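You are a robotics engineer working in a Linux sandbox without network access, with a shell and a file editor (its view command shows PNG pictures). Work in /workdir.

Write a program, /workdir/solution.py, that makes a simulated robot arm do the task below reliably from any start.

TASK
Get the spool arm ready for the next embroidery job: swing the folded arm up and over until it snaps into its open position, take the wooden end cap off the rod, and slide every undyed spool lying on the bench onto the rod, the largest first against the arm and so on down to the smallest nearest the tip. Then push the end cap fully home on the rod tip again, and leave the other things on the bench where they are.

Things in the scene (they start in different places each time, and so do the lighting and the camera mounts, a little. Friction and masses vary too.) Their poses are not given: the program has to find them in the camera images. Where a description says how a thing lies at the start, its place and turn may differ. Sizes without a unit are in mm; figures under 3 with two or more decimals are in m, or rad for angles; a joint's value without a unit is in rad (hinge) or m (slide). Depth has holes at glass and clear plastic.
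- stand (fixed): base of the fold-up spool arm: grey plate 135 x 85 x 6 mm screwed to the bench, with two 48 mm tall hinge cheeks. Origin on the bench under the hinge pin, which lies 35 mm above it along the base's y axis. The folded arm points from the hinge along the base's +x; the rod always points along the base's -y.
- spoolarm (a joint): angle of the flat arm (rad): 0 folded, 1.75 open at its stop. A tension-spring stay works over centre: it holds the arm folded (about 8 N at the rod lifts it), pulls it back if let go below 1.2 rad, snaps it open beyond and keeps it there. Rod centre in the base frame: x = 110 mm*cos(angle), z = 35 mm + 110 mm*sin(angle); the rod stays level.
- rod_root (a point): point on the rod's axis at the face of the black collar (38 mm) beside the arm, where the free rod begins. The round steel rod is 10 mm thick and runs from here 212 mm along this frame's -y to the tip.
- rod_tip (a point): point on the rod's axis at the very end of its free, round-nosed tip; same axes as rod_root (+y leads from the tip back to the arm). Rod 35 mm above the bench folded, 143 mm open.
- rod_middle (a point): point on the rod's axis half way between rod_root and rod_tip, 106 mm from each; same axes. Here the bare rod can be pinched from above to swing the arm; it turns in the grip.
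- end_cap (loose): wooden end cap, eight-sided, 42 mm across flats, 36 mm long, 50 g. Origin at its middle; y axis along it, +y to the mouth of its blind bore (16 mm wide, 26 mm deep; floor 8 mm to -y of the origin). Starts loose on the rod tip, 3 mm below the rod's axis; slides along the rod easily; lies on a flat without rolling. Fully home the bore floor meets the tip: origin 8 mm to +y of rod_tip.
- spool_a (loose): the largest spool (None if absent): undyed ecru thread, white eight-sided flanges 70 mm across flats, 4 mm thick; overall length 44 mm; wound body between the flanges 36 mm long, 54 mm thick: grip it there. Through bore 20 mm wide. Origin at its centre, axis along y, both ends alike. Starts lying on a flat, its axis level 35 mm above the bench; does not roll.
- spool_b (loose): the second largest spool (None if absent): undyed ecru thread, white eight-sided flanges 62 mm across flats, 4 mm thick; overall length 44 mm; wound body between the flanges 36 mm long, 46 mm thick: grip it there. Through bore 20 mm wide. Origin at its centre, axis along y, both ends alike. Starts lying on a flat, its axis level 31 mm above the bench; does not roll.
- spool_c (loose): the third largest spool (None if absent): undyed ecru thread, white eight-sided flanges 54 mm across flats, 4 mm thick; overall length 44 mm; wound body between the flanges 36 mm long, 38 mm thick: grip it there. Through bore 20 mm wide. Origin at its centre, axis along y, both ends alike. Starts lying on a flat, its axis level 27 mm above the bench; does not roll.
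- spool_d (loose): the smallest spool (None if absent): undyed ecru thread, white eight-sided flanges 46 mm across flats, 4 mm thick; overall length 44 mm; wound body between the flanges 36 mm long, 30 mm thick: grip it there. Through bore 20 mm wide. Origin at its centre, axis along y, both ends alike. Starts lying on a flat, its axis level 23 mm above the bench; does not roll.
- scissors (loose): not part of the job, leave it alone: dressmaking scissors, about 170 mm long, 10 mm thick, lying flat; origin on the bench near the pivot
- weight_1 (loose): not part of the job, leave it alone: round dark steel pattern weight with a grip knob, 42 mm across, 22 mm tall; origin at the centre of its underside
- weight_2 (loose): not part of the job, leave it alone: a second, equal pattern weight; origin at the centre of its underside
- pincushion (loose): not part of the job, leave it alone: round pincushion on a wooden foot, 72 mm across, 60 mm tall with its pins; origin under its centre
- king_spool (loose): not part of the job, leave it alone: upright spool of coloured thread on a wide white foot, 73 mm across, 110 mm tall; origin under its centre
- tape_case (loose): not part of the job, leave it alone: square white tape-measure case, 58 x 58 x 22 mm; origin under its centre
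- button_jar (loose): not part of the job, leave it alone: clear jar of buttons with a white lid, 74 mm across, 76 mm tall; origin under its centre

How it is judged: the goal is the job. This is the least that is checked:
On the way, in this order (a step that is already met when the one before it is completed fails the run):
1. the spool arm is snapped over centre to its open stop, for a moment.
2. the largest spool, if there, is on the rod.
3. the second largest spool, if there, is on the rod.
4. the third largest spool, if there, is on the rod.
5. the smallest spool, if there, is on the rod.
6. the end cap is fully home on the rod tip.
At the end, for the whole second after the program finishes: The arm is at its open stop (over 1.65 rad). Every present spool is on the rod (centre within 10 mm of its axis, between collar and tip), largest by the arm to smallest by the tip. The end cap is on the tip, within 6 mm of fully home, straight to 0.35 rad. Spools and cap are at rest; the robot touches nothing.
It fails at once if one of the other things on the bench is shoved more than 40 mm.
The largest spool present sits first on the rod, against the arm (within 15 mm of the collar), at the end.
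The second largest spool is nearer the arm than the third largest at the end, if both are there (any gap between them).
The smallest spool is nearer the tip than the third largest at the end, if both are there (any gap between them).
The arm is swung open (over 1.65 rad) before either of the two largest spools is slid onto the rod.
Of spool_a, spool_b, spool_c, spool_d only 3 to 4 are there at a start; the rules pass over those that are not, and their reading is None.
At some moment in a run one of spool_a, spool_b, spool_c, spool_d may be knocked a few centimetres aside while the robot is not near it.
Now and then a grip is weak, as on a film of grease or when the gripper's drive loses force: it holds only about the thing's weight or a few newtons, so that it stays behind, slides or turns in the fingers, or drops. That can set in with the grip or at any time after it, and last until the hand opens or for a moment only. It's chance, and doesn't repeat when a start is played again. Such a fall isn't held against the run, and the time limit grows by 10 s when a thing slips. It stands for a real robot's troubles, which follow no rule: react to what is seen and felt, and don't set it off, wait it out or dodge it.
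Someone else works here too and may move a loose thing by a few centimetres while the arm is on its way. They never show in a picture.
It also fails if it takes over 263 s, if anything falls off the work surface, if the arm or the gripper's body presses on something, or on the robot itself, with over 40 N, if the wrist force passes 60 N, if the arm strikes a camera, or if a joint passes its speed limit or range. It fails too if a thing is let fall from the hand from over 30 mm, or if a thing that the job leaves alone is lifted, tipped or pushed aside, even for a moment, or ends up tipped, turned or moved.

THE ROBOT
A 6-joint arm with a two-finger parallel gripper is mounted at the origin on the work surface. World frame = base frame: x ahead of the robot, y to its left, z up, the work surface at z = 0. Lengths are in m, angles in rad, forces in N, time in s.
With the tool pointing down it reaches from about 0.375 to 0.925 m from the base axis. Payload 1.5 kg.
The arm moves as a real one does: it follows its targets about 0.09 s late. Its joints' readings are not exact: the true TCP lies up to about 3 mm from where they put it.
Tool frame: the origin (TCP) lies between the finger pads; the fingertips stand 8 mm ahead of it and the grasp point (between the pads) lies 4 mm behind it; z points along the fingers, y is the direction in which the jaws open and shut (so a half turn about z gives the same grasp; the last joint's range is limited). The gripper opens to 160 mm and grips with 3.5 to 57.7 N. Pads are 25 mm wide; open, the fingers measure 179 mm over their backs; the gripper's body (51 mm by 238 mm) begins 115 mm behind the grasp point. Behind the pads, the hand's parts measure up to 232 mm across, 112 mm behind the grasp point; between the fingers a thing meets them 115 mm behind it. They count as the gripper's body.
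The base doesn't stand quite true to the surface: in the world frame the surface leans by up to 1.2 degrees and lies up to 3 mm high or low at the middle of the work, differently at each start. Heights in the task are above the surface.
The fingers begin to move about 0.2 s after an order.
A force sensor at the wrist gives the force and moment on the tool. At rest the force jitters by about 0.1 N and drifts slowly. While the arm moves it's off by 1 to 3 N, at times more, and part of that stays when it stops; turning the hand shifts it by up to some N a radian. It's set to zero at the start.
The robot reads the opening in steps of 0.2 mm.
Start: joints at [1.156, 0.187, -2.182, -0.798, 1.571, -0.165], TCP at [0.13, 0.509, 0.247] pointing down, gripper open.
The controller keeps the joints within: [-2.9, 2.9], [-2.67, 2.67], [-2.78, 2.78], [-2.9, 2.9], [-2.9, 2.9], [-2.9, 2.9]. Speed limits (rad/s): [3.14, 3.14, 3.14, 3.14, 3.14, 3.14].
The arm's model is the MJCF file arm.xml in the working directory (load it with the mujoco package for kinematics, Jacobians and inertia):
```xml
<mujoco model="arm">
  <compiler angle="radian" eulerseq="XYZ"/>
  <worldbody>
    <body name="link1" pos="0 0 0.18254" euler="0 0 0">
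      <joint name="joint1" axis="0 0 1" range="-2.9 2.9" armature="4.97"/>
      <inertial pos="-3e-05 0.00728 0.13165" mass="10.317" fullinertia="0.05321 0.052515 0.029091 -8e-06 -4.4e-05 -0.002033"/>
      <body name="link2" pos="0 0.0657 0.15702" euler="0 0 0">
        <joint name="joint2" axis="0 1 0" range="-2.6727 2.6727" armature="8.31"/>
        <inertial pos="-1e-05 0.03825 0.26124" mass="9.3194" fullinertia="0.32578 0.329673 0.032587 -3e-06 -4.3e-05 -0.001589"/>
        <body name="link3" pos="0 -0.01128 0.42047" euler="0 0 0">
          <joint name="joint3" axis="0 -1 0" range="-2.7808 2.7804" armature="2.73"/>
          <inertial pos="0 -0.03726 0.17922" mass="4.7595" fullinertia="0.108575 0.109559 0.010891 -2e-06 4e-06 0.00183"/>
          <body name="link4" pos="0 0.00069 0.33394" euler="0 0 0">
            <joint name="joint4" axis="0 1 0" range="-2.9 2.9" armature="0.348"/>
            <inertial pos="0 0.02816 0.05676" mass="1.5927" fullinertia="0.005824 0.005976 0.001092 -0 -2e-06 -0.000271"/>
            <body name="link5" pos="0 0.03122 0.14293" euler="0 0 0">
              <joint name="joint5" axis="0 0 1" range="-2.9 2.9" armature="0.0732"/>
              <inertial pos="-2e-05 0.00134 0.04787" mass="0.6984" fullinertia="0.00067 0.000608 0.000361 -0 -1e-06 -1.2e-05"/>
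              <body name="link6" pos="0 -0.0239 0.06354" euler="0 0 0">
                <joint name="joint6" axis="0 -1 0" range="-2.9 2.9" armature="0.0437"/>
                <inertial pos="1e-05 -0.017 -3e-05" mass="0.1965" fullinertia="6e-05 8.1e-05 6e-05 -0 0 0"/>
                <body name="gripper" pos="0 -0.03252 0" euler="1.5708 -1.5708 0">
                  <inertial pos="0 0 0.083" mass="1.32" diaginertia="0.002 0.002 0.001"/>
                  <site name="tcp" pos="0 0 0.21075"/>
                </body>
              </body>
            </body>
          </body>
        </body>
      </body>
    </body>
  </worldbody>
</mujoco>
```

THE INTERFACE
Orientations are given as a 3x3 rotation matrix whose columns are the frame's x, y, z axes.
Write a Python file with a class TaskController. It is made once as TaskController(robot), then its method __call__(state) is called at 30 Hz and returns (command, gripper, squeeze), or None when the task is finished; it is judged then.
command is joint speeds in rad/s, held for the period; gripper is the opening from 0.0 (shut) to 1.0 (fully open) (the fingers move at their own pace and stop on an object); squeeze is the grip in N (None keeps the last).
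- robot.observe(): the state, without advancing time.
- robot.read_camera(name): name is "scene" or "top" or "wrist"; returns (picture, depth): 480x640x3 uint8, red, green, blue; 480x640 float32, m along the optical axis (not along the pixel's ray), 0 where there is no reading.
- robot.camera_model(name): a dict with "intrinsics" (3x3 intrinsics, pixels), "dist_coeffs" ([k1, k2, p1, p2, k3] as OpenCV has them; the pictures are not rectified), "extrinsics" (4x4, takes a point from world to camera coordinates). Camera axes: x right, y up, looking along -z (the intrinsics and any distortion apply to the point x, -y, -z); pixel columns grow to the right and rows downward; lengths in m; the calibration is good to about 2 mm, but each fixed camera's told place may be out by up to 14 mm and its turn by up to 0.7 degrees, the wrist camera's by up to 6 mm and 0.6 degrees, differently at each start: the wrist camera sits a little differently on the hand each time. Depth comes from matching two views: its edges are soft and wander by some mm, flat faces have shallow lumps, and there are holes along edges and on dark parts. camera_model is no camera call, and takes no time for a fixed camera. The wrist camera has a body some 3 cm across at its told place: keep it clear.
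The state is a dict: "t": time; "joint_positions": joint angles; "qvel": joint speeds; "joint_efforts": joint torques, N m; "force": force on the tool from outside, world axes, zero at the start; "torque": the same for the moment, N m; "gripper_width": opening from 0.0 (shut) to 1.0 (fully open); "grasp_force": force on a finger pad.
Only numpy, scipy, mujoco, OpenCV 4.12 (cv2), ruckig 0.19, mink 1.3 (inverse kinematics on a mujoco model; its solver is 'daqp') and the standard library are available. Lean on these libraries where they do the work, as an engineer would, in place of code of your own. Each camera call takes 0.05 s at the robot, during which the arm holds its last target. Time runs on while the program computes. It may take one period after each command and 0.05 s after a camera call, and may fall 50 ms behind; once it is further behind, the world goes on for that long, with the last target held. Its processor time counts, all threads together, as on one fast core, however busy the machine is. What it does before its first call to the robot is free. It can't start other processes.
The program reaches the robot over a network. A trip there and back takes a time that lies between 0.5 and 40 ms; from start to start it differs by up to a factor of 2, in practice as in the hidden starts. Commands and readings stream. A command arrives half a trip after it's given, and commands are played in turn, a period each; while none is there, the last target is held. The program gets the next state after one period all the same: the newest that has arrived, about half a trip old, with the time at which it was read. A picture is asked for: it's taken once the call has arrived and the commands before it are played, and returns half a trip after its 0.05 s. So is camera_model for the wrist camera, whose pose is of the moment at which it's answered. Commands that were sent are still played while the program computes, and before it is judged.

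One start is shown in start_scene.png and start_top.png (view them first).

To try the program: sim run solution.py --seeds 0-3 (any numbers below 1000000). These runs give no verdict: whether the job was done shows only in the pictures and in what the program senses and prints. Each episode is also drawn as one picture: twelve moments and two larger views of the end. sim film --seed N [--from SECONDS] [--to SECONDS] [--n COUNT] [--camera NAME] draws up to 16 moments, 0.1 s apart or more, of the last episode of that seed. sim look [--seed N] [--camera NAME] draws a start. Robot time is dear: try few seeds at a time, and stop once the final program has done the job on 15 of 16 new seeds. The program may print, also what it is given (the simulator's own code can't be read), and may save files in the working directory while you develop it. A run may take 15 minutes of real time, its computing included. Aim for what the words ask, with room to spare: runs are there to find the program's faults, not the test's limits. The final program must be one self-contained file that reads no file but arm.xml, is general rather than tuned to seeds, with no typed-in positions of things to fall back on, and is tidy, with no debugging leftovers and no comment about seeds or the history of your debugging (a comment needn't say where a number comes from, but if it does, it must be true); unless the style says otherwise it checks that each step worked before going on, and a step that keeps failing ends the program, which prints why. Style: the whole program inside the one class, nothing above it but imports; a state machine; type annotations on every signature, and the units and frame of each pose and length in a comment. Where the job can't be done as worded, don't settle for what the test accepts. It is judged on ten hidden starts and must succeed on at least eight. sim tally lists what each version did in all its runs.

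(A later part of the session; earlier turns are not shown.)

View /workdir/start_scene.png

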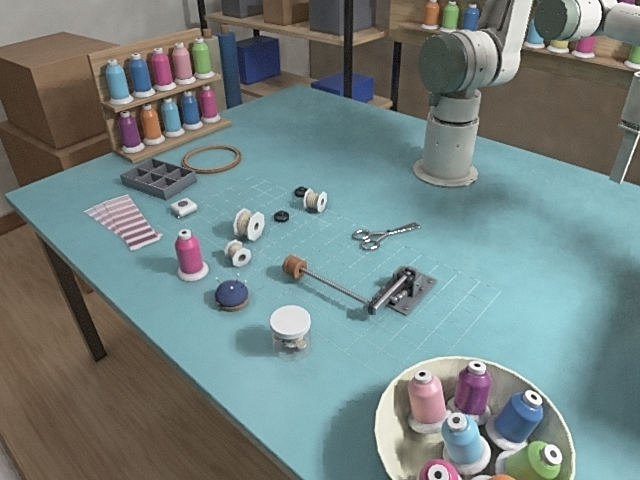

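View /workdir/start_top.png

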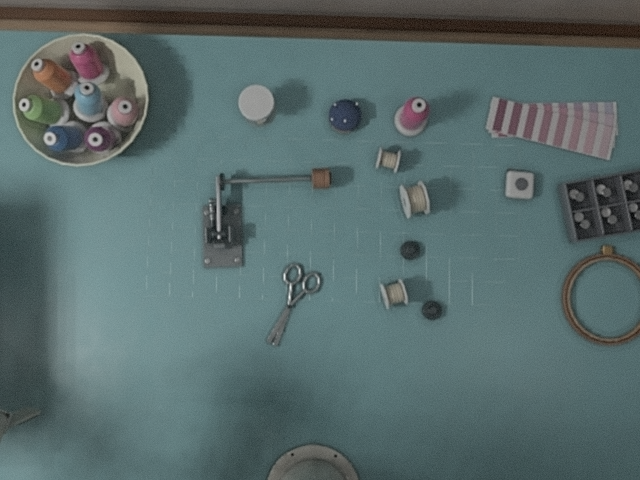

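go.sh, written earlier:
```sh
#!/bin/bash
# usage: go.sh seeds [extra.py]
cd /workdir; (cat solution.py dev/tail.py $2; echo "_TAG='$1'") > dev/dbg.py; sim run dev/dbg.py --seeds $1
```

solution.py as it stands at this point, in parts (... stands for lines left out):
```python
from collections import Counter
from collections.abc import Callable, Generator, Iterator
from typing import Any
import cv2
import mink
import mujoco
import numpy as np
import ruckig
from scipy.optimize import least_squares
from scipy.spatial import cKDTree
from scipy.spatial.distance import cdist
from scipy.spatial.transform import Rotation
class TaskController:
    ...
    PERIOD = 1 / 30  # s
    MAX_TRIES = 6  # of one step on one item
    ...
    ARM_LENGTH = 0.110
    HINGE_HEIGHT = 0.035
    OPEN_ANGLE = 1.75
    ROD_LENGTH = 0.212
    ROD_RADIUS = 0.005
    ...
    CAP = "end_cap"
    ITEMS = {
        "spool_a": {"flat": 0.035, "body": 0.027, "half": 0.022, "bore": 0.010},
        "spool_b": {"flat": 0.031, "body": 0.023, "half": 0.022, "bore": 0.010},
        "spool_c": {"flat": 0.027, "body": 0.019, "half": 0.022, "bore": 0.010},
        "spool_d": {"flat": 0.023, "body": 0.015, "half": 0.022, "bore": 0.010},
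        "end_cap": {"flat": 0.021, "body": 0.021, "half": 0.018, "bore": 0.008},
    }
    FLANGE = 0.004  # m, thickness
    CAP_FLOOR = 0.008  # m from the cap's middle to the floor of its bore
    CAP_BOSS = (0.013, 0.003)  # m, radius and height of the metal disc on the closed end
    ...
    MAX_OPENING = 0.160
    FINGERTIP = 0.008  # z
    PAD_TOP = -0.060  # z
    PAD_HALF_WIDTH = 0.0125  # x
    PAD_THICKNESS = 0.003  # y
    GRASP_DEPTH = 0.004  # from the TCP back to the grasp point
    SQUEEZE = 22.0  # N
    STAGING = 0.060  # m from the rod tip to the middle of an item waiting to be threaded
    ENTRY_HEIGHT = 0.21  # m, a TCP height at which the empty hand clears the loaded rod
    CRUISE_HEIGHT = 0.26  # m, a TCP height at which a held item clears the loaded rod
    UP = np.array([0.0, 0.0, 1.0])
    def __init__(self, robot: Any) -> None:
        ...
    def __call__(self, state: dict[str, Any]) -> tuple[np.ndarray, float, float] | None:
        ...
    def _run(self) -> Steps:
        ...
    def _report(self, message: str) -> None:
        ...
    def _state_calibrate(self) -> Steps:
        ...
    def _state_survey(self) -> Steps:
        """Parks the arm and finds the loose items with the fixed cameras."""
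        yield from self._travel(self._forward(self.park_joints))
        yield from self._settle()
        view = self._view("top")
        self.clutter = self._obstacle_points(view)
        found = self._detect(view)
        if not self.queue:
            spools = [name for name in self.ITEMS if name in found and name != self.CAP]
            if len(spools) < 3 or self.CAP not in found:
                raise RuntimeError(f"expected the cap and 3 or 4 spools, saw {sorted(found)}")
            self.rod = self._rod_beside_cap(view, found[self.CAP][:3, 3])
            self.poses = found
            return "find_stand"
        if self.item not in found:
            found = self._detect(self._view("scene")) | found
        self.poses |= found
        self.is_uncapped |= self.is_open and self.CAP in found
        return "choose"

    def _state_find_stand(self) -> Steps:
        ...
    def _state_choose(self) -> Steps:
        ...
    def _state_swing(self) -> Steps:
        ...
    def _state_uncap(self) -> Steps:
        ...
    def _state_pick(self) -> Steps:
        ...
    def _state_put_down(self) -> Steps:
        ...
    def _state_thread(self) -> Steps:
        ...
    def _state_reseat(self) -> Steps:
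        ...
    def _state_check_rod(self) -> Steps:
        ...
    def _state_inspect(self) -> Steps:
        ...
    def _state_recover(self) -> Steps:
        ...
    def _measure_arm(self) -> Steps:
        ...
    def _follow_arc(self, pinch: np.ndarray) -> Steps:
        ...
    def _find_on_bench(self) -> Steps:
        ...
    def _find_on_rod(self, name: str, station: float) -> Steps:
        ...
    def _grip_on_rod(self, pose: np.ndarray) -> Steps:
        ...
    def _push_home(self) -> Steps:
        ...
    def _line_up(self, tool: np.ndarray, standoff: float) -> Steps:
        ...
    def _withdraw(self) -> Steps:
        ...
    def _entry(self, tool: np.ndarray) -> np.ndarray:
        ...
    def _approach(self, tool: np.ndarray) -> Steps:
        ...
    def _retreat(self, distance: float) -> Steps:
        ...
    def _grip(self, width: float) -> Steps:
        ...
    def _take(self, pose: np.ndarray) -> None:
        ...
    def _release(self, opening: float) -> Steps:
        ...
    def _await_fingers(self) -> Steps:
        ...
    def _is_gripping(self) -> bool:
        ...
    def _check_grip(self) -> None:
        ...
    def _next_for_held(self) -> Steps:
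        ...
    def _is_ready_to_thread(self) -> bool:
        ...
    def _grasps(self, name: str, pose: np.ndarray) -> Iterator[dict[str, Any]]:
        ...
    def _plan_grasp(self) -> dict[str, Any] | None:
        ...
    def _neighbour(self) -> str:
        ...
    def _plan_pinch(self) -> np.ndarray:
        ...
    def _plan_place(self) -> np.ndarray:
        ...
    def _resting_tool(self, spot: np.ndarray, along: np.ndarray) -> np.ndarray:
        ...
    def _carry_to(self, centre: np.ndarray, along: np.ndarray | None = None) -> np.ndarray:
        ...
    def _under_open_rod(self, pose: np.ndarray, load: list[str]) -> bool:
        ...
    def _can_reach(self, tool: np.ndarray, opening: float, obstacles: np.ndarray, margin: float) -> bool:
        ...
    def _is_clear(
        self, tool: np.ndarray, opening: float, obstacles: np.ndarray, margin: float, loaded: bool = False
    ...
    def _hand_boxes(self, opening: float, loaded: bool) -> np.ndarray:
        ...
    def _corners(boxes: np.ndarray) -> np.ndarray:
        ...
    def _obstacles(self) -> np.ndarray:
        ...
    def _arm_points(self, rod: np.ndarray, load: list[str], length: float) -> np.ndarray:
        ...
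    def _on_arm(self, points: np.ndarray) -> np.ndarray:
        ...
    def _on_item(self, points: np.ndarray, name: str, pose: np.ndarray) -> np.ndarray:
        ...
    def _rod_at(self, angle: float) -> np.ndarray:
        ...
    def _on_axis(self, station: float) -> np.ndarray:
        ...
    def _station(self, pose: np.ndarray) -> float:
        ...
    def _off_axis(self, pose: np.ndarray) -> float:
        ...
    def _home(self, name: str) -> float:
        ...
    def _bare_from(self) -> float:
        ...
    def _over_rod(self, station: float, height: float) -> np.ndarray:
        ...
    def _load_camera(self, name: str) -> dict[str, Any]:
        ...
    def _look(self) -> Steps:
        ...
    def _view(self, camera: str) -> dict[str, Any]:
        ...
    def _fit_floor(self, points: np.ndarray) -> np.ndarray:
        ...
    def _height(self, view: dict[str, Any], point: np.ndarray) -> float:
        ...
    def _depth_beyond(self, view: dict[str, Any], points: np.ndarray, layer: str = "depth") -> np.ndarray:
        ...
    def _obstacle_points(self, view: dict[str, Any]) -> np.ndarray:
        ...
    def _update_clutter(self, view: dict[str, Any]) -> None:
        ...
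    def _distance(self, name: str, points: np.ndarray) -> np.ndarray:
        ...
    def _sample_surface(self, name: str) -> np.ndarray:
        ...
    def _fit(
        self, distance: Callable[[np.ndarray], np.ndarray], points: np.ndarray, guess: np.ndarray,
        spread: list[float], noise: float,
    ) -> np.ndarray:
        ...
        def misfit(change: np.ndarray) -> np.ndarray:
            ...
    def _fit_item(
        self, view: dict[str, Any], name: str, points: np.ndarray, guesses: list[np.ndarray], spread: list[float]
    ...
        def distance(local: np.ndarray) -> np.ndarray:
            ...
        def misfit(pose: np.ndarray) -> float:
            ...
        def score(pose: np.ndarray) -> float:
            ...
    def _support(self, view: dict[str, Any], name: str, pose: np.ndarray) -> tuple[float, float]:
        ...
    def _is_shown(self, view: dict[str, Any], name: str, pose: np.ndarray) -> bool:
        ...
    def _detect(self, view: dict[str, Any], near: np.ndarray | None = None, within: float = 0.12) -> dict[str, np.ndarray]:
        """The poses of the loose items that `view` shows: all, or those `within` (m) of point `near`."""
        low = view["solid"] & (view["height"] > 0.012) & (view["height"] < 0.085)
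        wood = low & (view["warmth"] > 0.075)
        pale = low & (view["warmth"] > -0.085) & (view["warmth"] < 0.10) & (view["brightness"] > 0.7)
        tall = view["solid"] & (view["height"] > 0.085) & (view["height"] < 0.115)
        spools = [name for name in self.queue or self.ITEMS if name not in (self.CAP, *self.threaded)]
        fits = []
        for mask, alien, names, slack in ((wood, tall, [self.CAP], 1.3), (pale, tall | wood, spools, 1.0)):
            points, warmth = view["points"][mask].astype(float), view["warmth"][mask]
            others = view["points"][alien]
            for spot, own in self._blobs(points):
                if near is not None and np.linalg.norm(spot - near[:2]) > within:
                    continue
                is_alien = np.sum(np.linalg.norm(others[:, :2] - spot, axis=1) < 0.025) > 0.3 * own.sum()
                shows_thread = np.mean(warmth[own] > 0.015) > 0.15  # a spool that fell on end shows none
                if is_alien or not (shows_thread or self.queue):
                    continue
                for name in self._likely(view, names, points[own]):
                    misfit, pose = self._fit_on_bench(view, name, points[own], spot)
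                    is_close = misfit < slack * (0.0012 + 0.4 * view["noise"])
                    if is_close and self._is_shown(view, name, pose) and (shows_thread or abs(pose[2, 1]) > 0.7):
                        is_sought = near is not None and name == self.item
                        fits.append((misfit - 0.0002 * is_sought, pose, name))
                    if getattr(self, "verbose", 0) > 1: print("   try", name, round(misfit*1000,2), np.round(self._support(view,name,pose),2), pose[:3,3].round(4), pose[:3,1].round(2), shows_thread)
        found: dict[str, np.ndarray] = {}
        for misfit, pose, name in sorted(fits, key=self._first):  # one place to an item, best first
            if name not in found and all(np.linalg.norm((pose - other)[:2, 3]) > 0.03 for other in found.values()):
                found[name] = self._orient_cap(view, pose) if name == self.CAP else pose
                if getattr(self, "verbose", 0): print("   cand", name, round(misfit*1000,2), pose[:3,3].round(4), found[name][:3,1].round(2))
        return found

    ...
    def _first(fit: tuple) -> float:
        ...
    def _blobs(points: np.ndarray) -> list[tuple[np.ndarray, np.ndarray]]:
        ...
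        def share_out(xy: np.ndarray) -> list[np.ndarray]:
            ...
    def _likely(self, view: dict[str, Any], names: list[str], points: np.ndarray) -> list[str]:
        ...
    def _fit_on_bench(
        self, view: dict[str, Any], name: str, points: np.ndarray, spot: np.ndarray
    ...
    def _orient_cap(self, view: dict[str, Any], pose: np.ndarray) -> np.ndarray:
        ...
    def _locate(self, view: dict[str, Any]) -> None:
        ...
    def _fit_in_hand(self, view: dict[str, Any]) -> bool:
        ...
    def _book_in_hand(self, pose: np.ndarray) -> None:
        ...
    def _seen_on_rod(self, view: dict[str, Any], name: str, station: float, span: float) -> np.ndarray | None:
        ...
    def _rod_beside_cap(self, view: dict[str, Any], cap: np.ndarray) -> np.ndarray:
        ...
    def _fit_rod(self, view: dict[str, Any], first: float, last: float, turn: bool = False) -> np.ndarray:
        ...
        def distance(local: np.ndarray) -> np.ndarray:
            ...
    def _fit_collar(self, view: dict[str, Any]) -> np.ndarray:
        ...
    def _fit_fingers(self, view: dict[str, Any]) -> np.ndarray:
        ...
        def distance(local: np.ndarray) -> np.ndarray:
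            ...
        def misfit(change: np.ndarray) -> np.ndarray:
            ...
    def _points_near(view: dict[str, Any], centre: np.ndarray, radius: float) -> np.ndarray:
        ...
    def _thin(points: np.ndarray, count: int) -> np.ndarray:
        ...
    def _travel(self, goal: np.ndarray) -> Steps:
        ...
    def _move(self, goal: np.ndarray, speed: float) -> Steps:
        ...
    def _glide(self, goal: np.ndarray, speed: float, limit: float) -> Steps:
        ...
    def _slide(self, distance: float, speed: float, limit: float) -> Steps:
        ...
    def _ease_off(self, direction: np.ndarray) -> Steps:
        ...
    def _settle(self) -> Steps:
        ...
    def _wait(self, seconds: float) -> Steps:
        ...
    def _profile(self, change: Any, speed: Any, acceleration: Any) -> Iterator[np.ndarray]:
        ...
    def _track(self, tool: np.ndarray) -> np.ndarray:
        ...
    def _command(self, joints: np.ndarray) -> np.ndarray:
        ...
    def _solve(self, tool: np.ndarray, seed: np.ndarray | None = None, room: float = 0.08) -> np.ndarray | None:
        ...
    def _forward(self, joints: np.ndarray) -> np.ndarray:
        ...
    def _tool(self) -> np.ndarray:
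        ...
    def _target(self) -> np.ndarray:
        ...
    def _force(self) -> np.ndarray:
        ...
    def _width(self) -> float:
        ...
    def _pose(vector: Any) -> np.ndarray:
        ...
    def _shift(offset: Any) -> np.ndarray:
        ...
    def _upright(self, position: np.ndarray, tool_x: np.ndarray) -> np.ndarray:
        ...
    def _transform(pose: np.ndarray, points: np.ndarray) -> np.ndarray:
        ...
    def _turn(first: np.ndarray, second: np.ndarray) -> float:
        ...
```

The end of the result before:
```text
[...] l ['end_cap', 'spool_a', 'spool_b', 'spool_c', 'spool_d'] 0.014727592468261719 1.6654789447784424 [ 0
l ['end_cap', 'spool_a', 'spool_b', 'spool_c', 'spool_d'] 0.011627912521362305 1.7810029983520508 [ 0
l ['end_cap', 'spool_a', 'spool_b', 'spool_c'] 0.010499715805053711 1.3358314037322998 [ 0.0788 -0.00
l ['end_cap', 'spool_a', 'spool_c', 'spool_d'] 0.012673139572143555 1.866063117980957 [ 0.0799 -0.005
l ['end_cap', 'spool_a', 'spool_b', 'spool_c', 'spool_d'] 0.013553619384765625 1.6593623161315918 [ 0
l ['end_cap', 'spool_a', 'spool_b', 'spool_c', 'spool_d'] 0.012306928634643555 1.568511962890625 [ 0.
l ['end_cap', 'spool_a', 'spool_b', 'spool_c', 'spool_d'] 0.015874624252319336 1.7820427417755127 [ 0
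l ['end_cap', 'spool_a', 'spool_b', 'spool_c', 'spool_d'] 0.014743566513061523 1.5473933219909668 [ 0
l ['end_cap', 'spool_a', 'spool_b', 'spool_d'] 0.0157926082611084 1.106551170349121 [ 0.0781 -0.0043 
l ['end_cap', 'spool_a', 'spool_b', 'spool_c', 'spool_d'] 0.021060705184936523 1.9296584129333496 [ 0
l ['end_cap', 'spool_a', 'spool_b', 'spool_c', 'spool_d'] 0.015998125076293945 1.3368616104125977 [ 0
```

```bash
cd /workdir; python - <<'E'
s=open('solution.py').read()
def rep(a,b,n=1):
    global s
    assert s.count(a)>=1,a
    s=s.replace(a,b)
rep('0.0012 + 0.4 * view["noise"]','0.0012 + 0.5 * view["noise"]')
rep('''        if not self.queue:
            spools''','''        if not self.queue:
            if len(found) < len(self.ITEMS):  # make sure that the missing one is really absent
                found = self._detect(self._view("top")) | found
            spools''')
open('solution.py','w').write(s)
E
rm data/run_5-6_496243* data/run_4-6_669099*; time dev/go.sh 10-12 dev/inj2.py > log3.txt; grep -v -e collar -e '] choose' -e ' rod \[' -e onrod -e orient -e ' hand 0.[34]' -e 'track.* 0.[345]. ' log3.txt
```

```text
seed 10: ran (179.65 s, 3.32 s of it while the program computed)
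  peaks (forces smoothed over 0.04 s; joint_speed as a share of its limit): {'wrist_N': 11.29, 'joint_speed': 0.57}; upsets: ['spool_b knocked at 15.7 s']
  printed:
    [0.0] calibrate end_cap pic#0
       fingers [-0.14  0.26  0.12] [ 3.6  3.5 -4.3] 0.6481298843243749
    [0.4] survey end_cap pic#2
       cand spool_d 1.3 [ 0.5963 -0.0847  0.023 ] [-0.77  0.64 -0.  ]
       cand spool_a 1.6 [ 0.6228 -0.2385  0.035 ] [ 0.4   0.92 -0.  ]
       cand spool_c 1.67 [ 0.5133 -0.0555  0.027 ] [-0.51  0.86 -0.  ]
       cand end_cap 1.81 [0.6303 0.069  0.0312] [-0.14 -0.99  0.01]
       cand spool_b 1.82 [ 0.4425 -0.2945  0.0311] [-0.33  0.94  0.  ]
    [0.8] find_stand end_cap pic#3
       cand end_cap 0.27 [0.6334 0.0676 0.032 ] [ 0.14  0.99 -0.01]
    3.9 s: to go on the rod: spool_a, spool_b, spool_c, spool_d, end_cap
    [4.1] swing end_cap pic#5
    15.6 s: arm open at 1.75 rad
    [15.6] uncap end_cap pic#7
    [23.1] put_down end_cap pic#9
    [32.5] pick spool_a pic#9
       cand spool_a 0.27 [ 0.6251 -0.2397  0.0375] [ 0.35  0.94 -0.  ]
    [39.9] thread spool_a pic#12
       felt True -5.4
    [52.7] check_rod spool_a pic#13
    53.5 s: spool_a is home
    [53.5] pick spool_b pic#14
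       cand spool_b 0.24 [ 0.4874 -0.3068  0.0332] [ 0.35 -0.94 -0.01]
    [61.3] thread spool_b pic#17
       felt True 0.0
    [72.4] check_rod spool_b pic#18
    73.3 s: spool_b is home
    [73.3] pick spool_c pic#19
       cand spool_c 0.27 [ 0.5136 -0.0581  0.0282] [-0.57  0.82  0.  ]
       cand spool_d 0.49 [ 0.5971 -0.088   0.0239] [-0.78  0.62  0.  ]
    [80.6] thread spool_c pic#22
       felt True 0.1
    [91.4] check_rod spool_c pic#23
    92.2 s: spool_c is home
    [92.2] pick spool_d pic#24
       cand spool_d 0.3 [ 0.5974 -0.0891  0.0249] [ 0.78 -0.63  0.  ]
    [99.2] thread spool_d pic#27
    102.2 s: step thread for spool_d failed: it slipped out of the fingers
    [102.2] recover spool_d pic#28
    [104.0] check_rod spool_d pic#28
    105.2 s: spool_d is not on the rod
    [105.2] pick spool_d pic#29
       cand spool_d 0.3 [0.4991 0.0397 0.0235] [ 0.06  1.   -0.01]
    [111.8] thread spool_d pic#32
       felt True 0.2
    [122.7] check_rod spool_d pic#33
    123.5 s: spool_d is home
    [123.5] pick end_cap pic#34
       cand end_cap 0.63 [0.6379 0.0307 0.0187] [-0.   -0.01  1.  ]
    [141.7] put_down end_cap pic#38
    158.9 s: end_cap laid down
    [158.9] pick end_cap pic#41
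       cand end_cap 0.29 [ 0.6726 -0.2091  0.0234] [-0.12 -0.99  0.02]
    [166.2] thread end_cap pic#44
       felt True -0.2
    [176.2] check_rod end_cap pic#46
    177.1 s: end_cap is home
    [177.1] inspect end_cap pic#47
    178.0 s: done; on the rod: spool_a, spool_b, spool_c, spool_d, end_cap
    saved data/run_10-12_782446.pkl
seed 11: ran (259.86 s, 6.62 s of it while the program computed)
  peaks (forces smoothed over 0.04 s; joint_speed as a share of its limit): {'wrist_N': 10.72, 'joint_speed': 0.57}; upsets: ['spool_c knocked at 22.5 s']
  printed:
    [0.0] calibrate end_cap pic#0
       fingers [ 0.7   0.23 -0.05] [ 4.9 -0.1 -3.1] 0.700366283768703
    [0.4] survey end_cap pic#2
       cand spool_c 1.52 [ 0.4232 -0.0721  0.027 ] [ 0.4  -0.92 -0.  ]
       cand end_cap 1.53 [0.504  0.1751 0.0313] [ 0.13  0.99 -0.06]
       cand spool_b 1.56 [ 0.4697 -0.3038  0.031 ] [-0.46  0.89  0.  ]
       cand spool_a 1.73 [ 0.536  -0.0816  0.0349] [-0.18  0.98 -0.01]
       cand spool_d 1.77 [ 0.5811 -0.3893  0.0232] [-0.36 -0.93 -0.  ]
    [0.8] find_stand end_cap pic#3
       cand end_cap 0.29 [0.5233 0.175  0.0317] [ 0.17  0.99 -0.  ]
    3.7 s: to go on the rod: spool_a, spool_b, spool_c, spool_d, end_cap
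    [3.8] swing end_cap pic#5
    15.5 s: arm open at 1.76 rad
    [15.6] uncap end_cap pic#7
    [23.1] put_down end_cap pic#9
    [31.9] pick spool_a pic#9
       cand spool_a 0.25 [ 0.5509 -0.0814  0.0362] [ 0.17 -0.98 -0.  ]
       cand spool_c 0.61 [ 0.4828 -0.0613  0.0283] [ 0.29 -0.96  0.  ]
    [44.2] thread spool_a pic#12
       felt True -0.0
    [57.3] check_rod spool_a pic#13
    58.1 s: spool_a is home
    [58.1] pick spool_b pic#14
       cand spool_b 0.29 [ 0.4829 -0.3051  0.0328] [ 0.42 -0.91  0.  ]
    [66.1] thread spool_b pic#17
       felt True 0.0
    [78.2] check_rod spool_b pic#18
    79.1 s: spool_b is home
    [79.2] pick spool_c pic#19
       cand spool_c 0.29 [ 0.4829 -0.0609  0.0279] [ 0.3  -0.96  0.  ]
    [86.8] thread spool_c pic#22
       felt True -0.0
    [97.1] check_rod spool_c pic#23
    98.0 s: spool_c is home
    [98.0] pick spool_d pic#24
       cand spool_d 0.25 [ 0.5956 -0.3904  0.0257] [0.35 0.94 0.01]
    [105.5] thread spool_d pic#27
    108.9 s: step thread for spool_d failed: it slipped out of the fingers
    [108.9] recover spool_d pic#28
    [110.7] check_rod spool_d pic#28
    111.9 s: spool_d is not on the rod
    [112.0] pick spool_d pic#29
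       cand spool_d 0.32 [0.3869 0.1664 0.0229] [-0.24 -0.97 -0.  ]
    [122.5] put_down spool_d pic#32
       track spool_d 0.99 [0.13 0.14] [0.5858 0.1999 0.0251] [-0.15 -0.99 -0.01]
       cand spool_d 0.31 [0.5912 0.2002 0.0238] [ 0.17  0.99 -0.  ]
    130.4 s: spool_d laid down
    [130.6] pick spool_d pic#34
       cand spool_d 0.26 [0.5909 0.201  0.0238] [-0.18 -0.98 -0.  ]
       track spool_d 0.4 [0.41 0.  ] [0.5911 0.2006 0.0233] [-0.18 -0.98  0.01]
    [137.6] thread spool_d pic#37
       felt True -5.2
    [150.3] check_rod spool_d pic#38
    151.2 s: spool_d is home
    [151.2] pick end_cap pic#39
       cand end_cap 0.48 [0.5174 0.0832 0.0191] [-0.01  0.   -1.  ]
       track end_cap 0.6 [0.39 0.  ] [0.5184 0.083  0.0196] [ 0.    0.01 -1.  ]
       hand 0.59 [0.35 0.  ] [-7.7 -0.5  7.8] [-0.697  0.012  0.717] 0.0416
    [167.7] put_down end_cap pic#43
       hand 0.6 [0.35 0.  ] [-7.7 -0.3  7.7] [-0.7   -0.001  0.714] 0.0416
       hand 0.58 [0.35 0.  ] [-7.6 -0.3  7.9] [-0.693 -0.002  0.721] 0.0416
       hand 0.56 [0.34 0.  ] [-7.6 -0.4  7.8] [-0.701 -0.001  0.714] 0.0416
    185.5 s: step put_down for end_cap failed: no place stays free
    [185.5] recover end_cap pic#46
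       hand 0.58 [0.33 0.  ] [-7.6 -0.2  7.8] [-0.696  0.003  0.718] 0.0416
       hand 0.59 [0.34 0.  ] [-7.6 -0.5  7.9] [-0.696  0.008  0.718] 0.0416
    [186.6] put_down end_cap pic#48
       hand 0.62 [0.35 0.  ] [-7.6 -0.2  7.8] [-0.694  0.003  0.72 ] 0.0416
       hand 0.62 [0.35 0.  ] [-7.6 -0.2  7.8] [-0.694  0.003  0.72 ] 0.0416
       hand 0.59 [0.34 0.  ] [-7.6 -0.4  7.8] [-0.698  0.007  0.716] 0.0416
       hand 0.58 [0.35 0.  ] [-7.6 -0.3  7.8] [-0.7    0.001  0.714] 0.0416
    203.4 s: step put_down for end_cap failed: no place stays free
    [203.4] recover end_cap pic#51
       hand 0.55 [0.32 0.  ] [-7.8 -0.1  7.8] [-0.695  0.003  0.719] 0.0416
       hand 0.59 [0.35 0.  ] [-7.6 -0.2  7.9] [-0.696  0.005  0.718] 0.0416
    [204.5] put_down end_cap pic#53
       hand 0.61 [0.36 0.  ] [-7.6 -0.5  7.8] [-0.7    0.     0.714] 0.0416
       hand 0.61 [0.36 0.  ] [-7.6 -0.5  7.8] [-0.7    0.     0.714] 0.0416
       hand 0.55 [0.36 0.  ] [-7.6 -0.2  7.8] [-0.697 -0.009  0.717] 0.0416
       hand 0.57 [0.33 0.  ] [-7.6 -0.1  7.8] [-0.695  0.009  0.719] 0.0416
    221.2 s: step put_down for end_cap failed: no place stays free
    [221.2] recover end_cap pic#56
       hand 0.57 [0.35 0.  ] [-7.6 -0.3  7.8] [-0.695  0.001  0.719] 0.0416
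       hand 0.61 [0.35 0.  ] [-7.5 -0.3  7.9] [-0.7    0.004  0.714] 0.0416
       hand 0.61 [0.35 0.  ] [-7.5 -0.3  7.9] [-0.7    0.004  0.714] 0.0416
    [222.4] put_down end_cap pic#58
       hand 0.61 [0.34 0.  ] [-7.6 -0.   7.8] [-0.702  0.009  0.712] 0.0416
       hand 0.61 [0.34 0.  ] [-7.6 -0.   7.8] [-0.702  0.009  0.712] 0.0416
       hand 0.56 [0.35 0.  ] [-7.6 -0.1  7.8] [-0.697  0.008  0.717] 0.0416
       hand 0.57 [0.34 0.  ] [-7.6 -0.3  7.8] [-0.694  0.007  0.72 ] 0.0416
    239.1 s: step put_down for end_cap failed: no place stays free
    [239.1] recover end_cap pic#61
       hand 0.58 [0.34 0.  ] [-7.6 -0.1  7.8] [-0.693 -0.     0.721] 0.0416
       hand 0.6 [0.34 0.  ] [-7.6 -0.3  7.8] [-0.7    0.003  0.714] 0.0416
    [240.3] put_down end_cap pic#63
       hand 0.56 [0.36 0.  ] [-7.7 -0.2  7.8] [-0.698  0.014  0.716] 0.0416
       hand 0.57 [0.36 0.  ] [-7.5 -0.3  7.8] [-0.699 -0.012  0.715] 0.0416
       hand 0.57 [0.34 0.  ] [-7.6 -0.4  7.8] [-0.695 -0.002  0.719] 0.0416
    257.1 s: step put_down for end_cap failed: no place stays free
    [257.1] recover end_cap pic#66
       hand 0.58 [0.34 0.  ] [-7.6 -0.4  7.8] [-0.697  0.01   0.717] 0.0416
       hand 0.58 [0.32 0.  ] [-7.6 -0.3  7.8] [-0.7   -0.     0.714] 0.0416
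    258.2 s: giving up on step put_down for end_cap: no place stays free
    saved data/run_10-12_131717.pkl
seed 12: ran (153.87 s, 4.09 s of it while the program computed)
  peaks (forces smoothed over 0.04 s; joint_speed as a share of its limit): {'wrist_N': 11.17, 'joint_speed': 0.57}; upsets: ['spool_a knocked at 14.6 s']
  printed:
    [0.0] calibrate end_cap pic#0
       fingers [ 0.01  0.25 -0.17] [-2.   0.1  3.5] 0.7887036208632002
    [0.4] survey end_cap pic#2
       cand spool_d 1.46 [ 0.5436 -0.2605  0.023 ] [-0.51  0.86 -0.  ]
       cand end_cap 1.66 [0.5084 0.2039 0.0323] [ 0.2   0.98 -0.02]
       cand spool_a 1.71 [0.4407 0.0031 0.0349] [ 0.44 -0.9  -0.01]
       cand spool_b 1.77 [ 0.4279 -0.3032  0.0309] [-0.5  -0.86 -0.  ]
       cand end_cap 1.59 [0.5098 0.2028 0.0326] [ 0.17  0.98 -0.03]
       cand spool_d 1.6 [ 0.5439 -0.2613  0.0231] [-0.5   0.86  0.  ]
       cand spool_b 1.64 [ 0.4275 -0.303   0.031 ] [-0.5  -0.86  0.  ]
       cand spool_a 1.68 [0.4397 0.0039 0.0349] [-0.42  0.91  0.01]
    [1.6] find_stand end_cap pic#4
       cand end_cap 0.23 [0.5089 0.1939 0.0318] [ 0.14  0.99 -0.  ]
    4.3 s: to go on the rod: spool_a, spool_b, spool_d, end_cap
    [4.5] swing end_cap pic#6
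    16.0 s: arm open at 1.76 rad
    [16.1] uncap end_cap pic#8
    [23.7] put_down end_cap pic#10
    [32.6] pick spool_a pic#10
       cand spool_a 0.24 [0.5132 0.0037 0.0358] [ 0.47 -0.88 -0.  ]
    [40.6] thread spool_a pic#13
       felt True -0.9
    [52.4] check_rod spool_a pic#14
    53.3 s: spool_a is home
    [53.3] pick spool_b pic#15
       cand spool_b 0.25 [ 0.4283 -0.3128  0.0332] [0.47 0.88 0.01]
    [61.5] thread spool_b pic#18
       felt True -6.1
    [74.1] check_rod spool_b pic#19
    75.0 s: spool_b is home
    [75.0] pick spool_d pic#20
       cand spool_d 0.26 [ 0.5421 -0.2713  0.026 ] [-0.5   0.86  0.  ]
    [82.6] thread spool_d pic#23
    85.8 s: step thread for spool_d failed: it slipped out of the fingers
    [85.8] recover spool_d pic#24
    [87.6] check_rod spool_d pic#24
    89.0 s: spool_d is not on the rod
    [89.0] pick spool_d pic#25
       cand spool_d 0.28 [0.3914 0.1385 0.0228] [-0.2  -0.98 -0.  ]
    [96.5] thread spool_d pic#28
       felt True -6.6
    [108.0] check_rod spool_d pic#29
    108.9 s: spool_d is home
    [108.9] pick end_cap pic#30
       cand end_cap 0.66 [0.5417 0.132  0.0189] [-0.01 -0.01  1.  ]
    [120.8] put_down end_cap pic#33
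    132.8 s: end_cap laid down
    [132.9] pick end_cap pic#35
       cand end_cap 0.27 [0.5935 0.0338 0.0225] [-0.09 -1.    0.02]
    [140.0] thread end_cap pic#38
       felt True -1.2
    [150.2] check_rod end_cap pic#40
    151.1 s: end_cap is home
    [151.2] inspect end_cap pic#41
    152.2 s: done; on the rod: spool_a, spool_b, spool_d, end_cap
    saved data/run_10-12_277535.pkl
seed 10 drawn, picture: /workdir/pics/film_30_10.png
seed 11 drawn, picture: /workdir/pics/film_30_11.png
seed 12 drawn, picture: /workdir/pics/film_30_12.png
3 run

real	11m51.611s
user	0m0.058s
sys	0m0.008s
```

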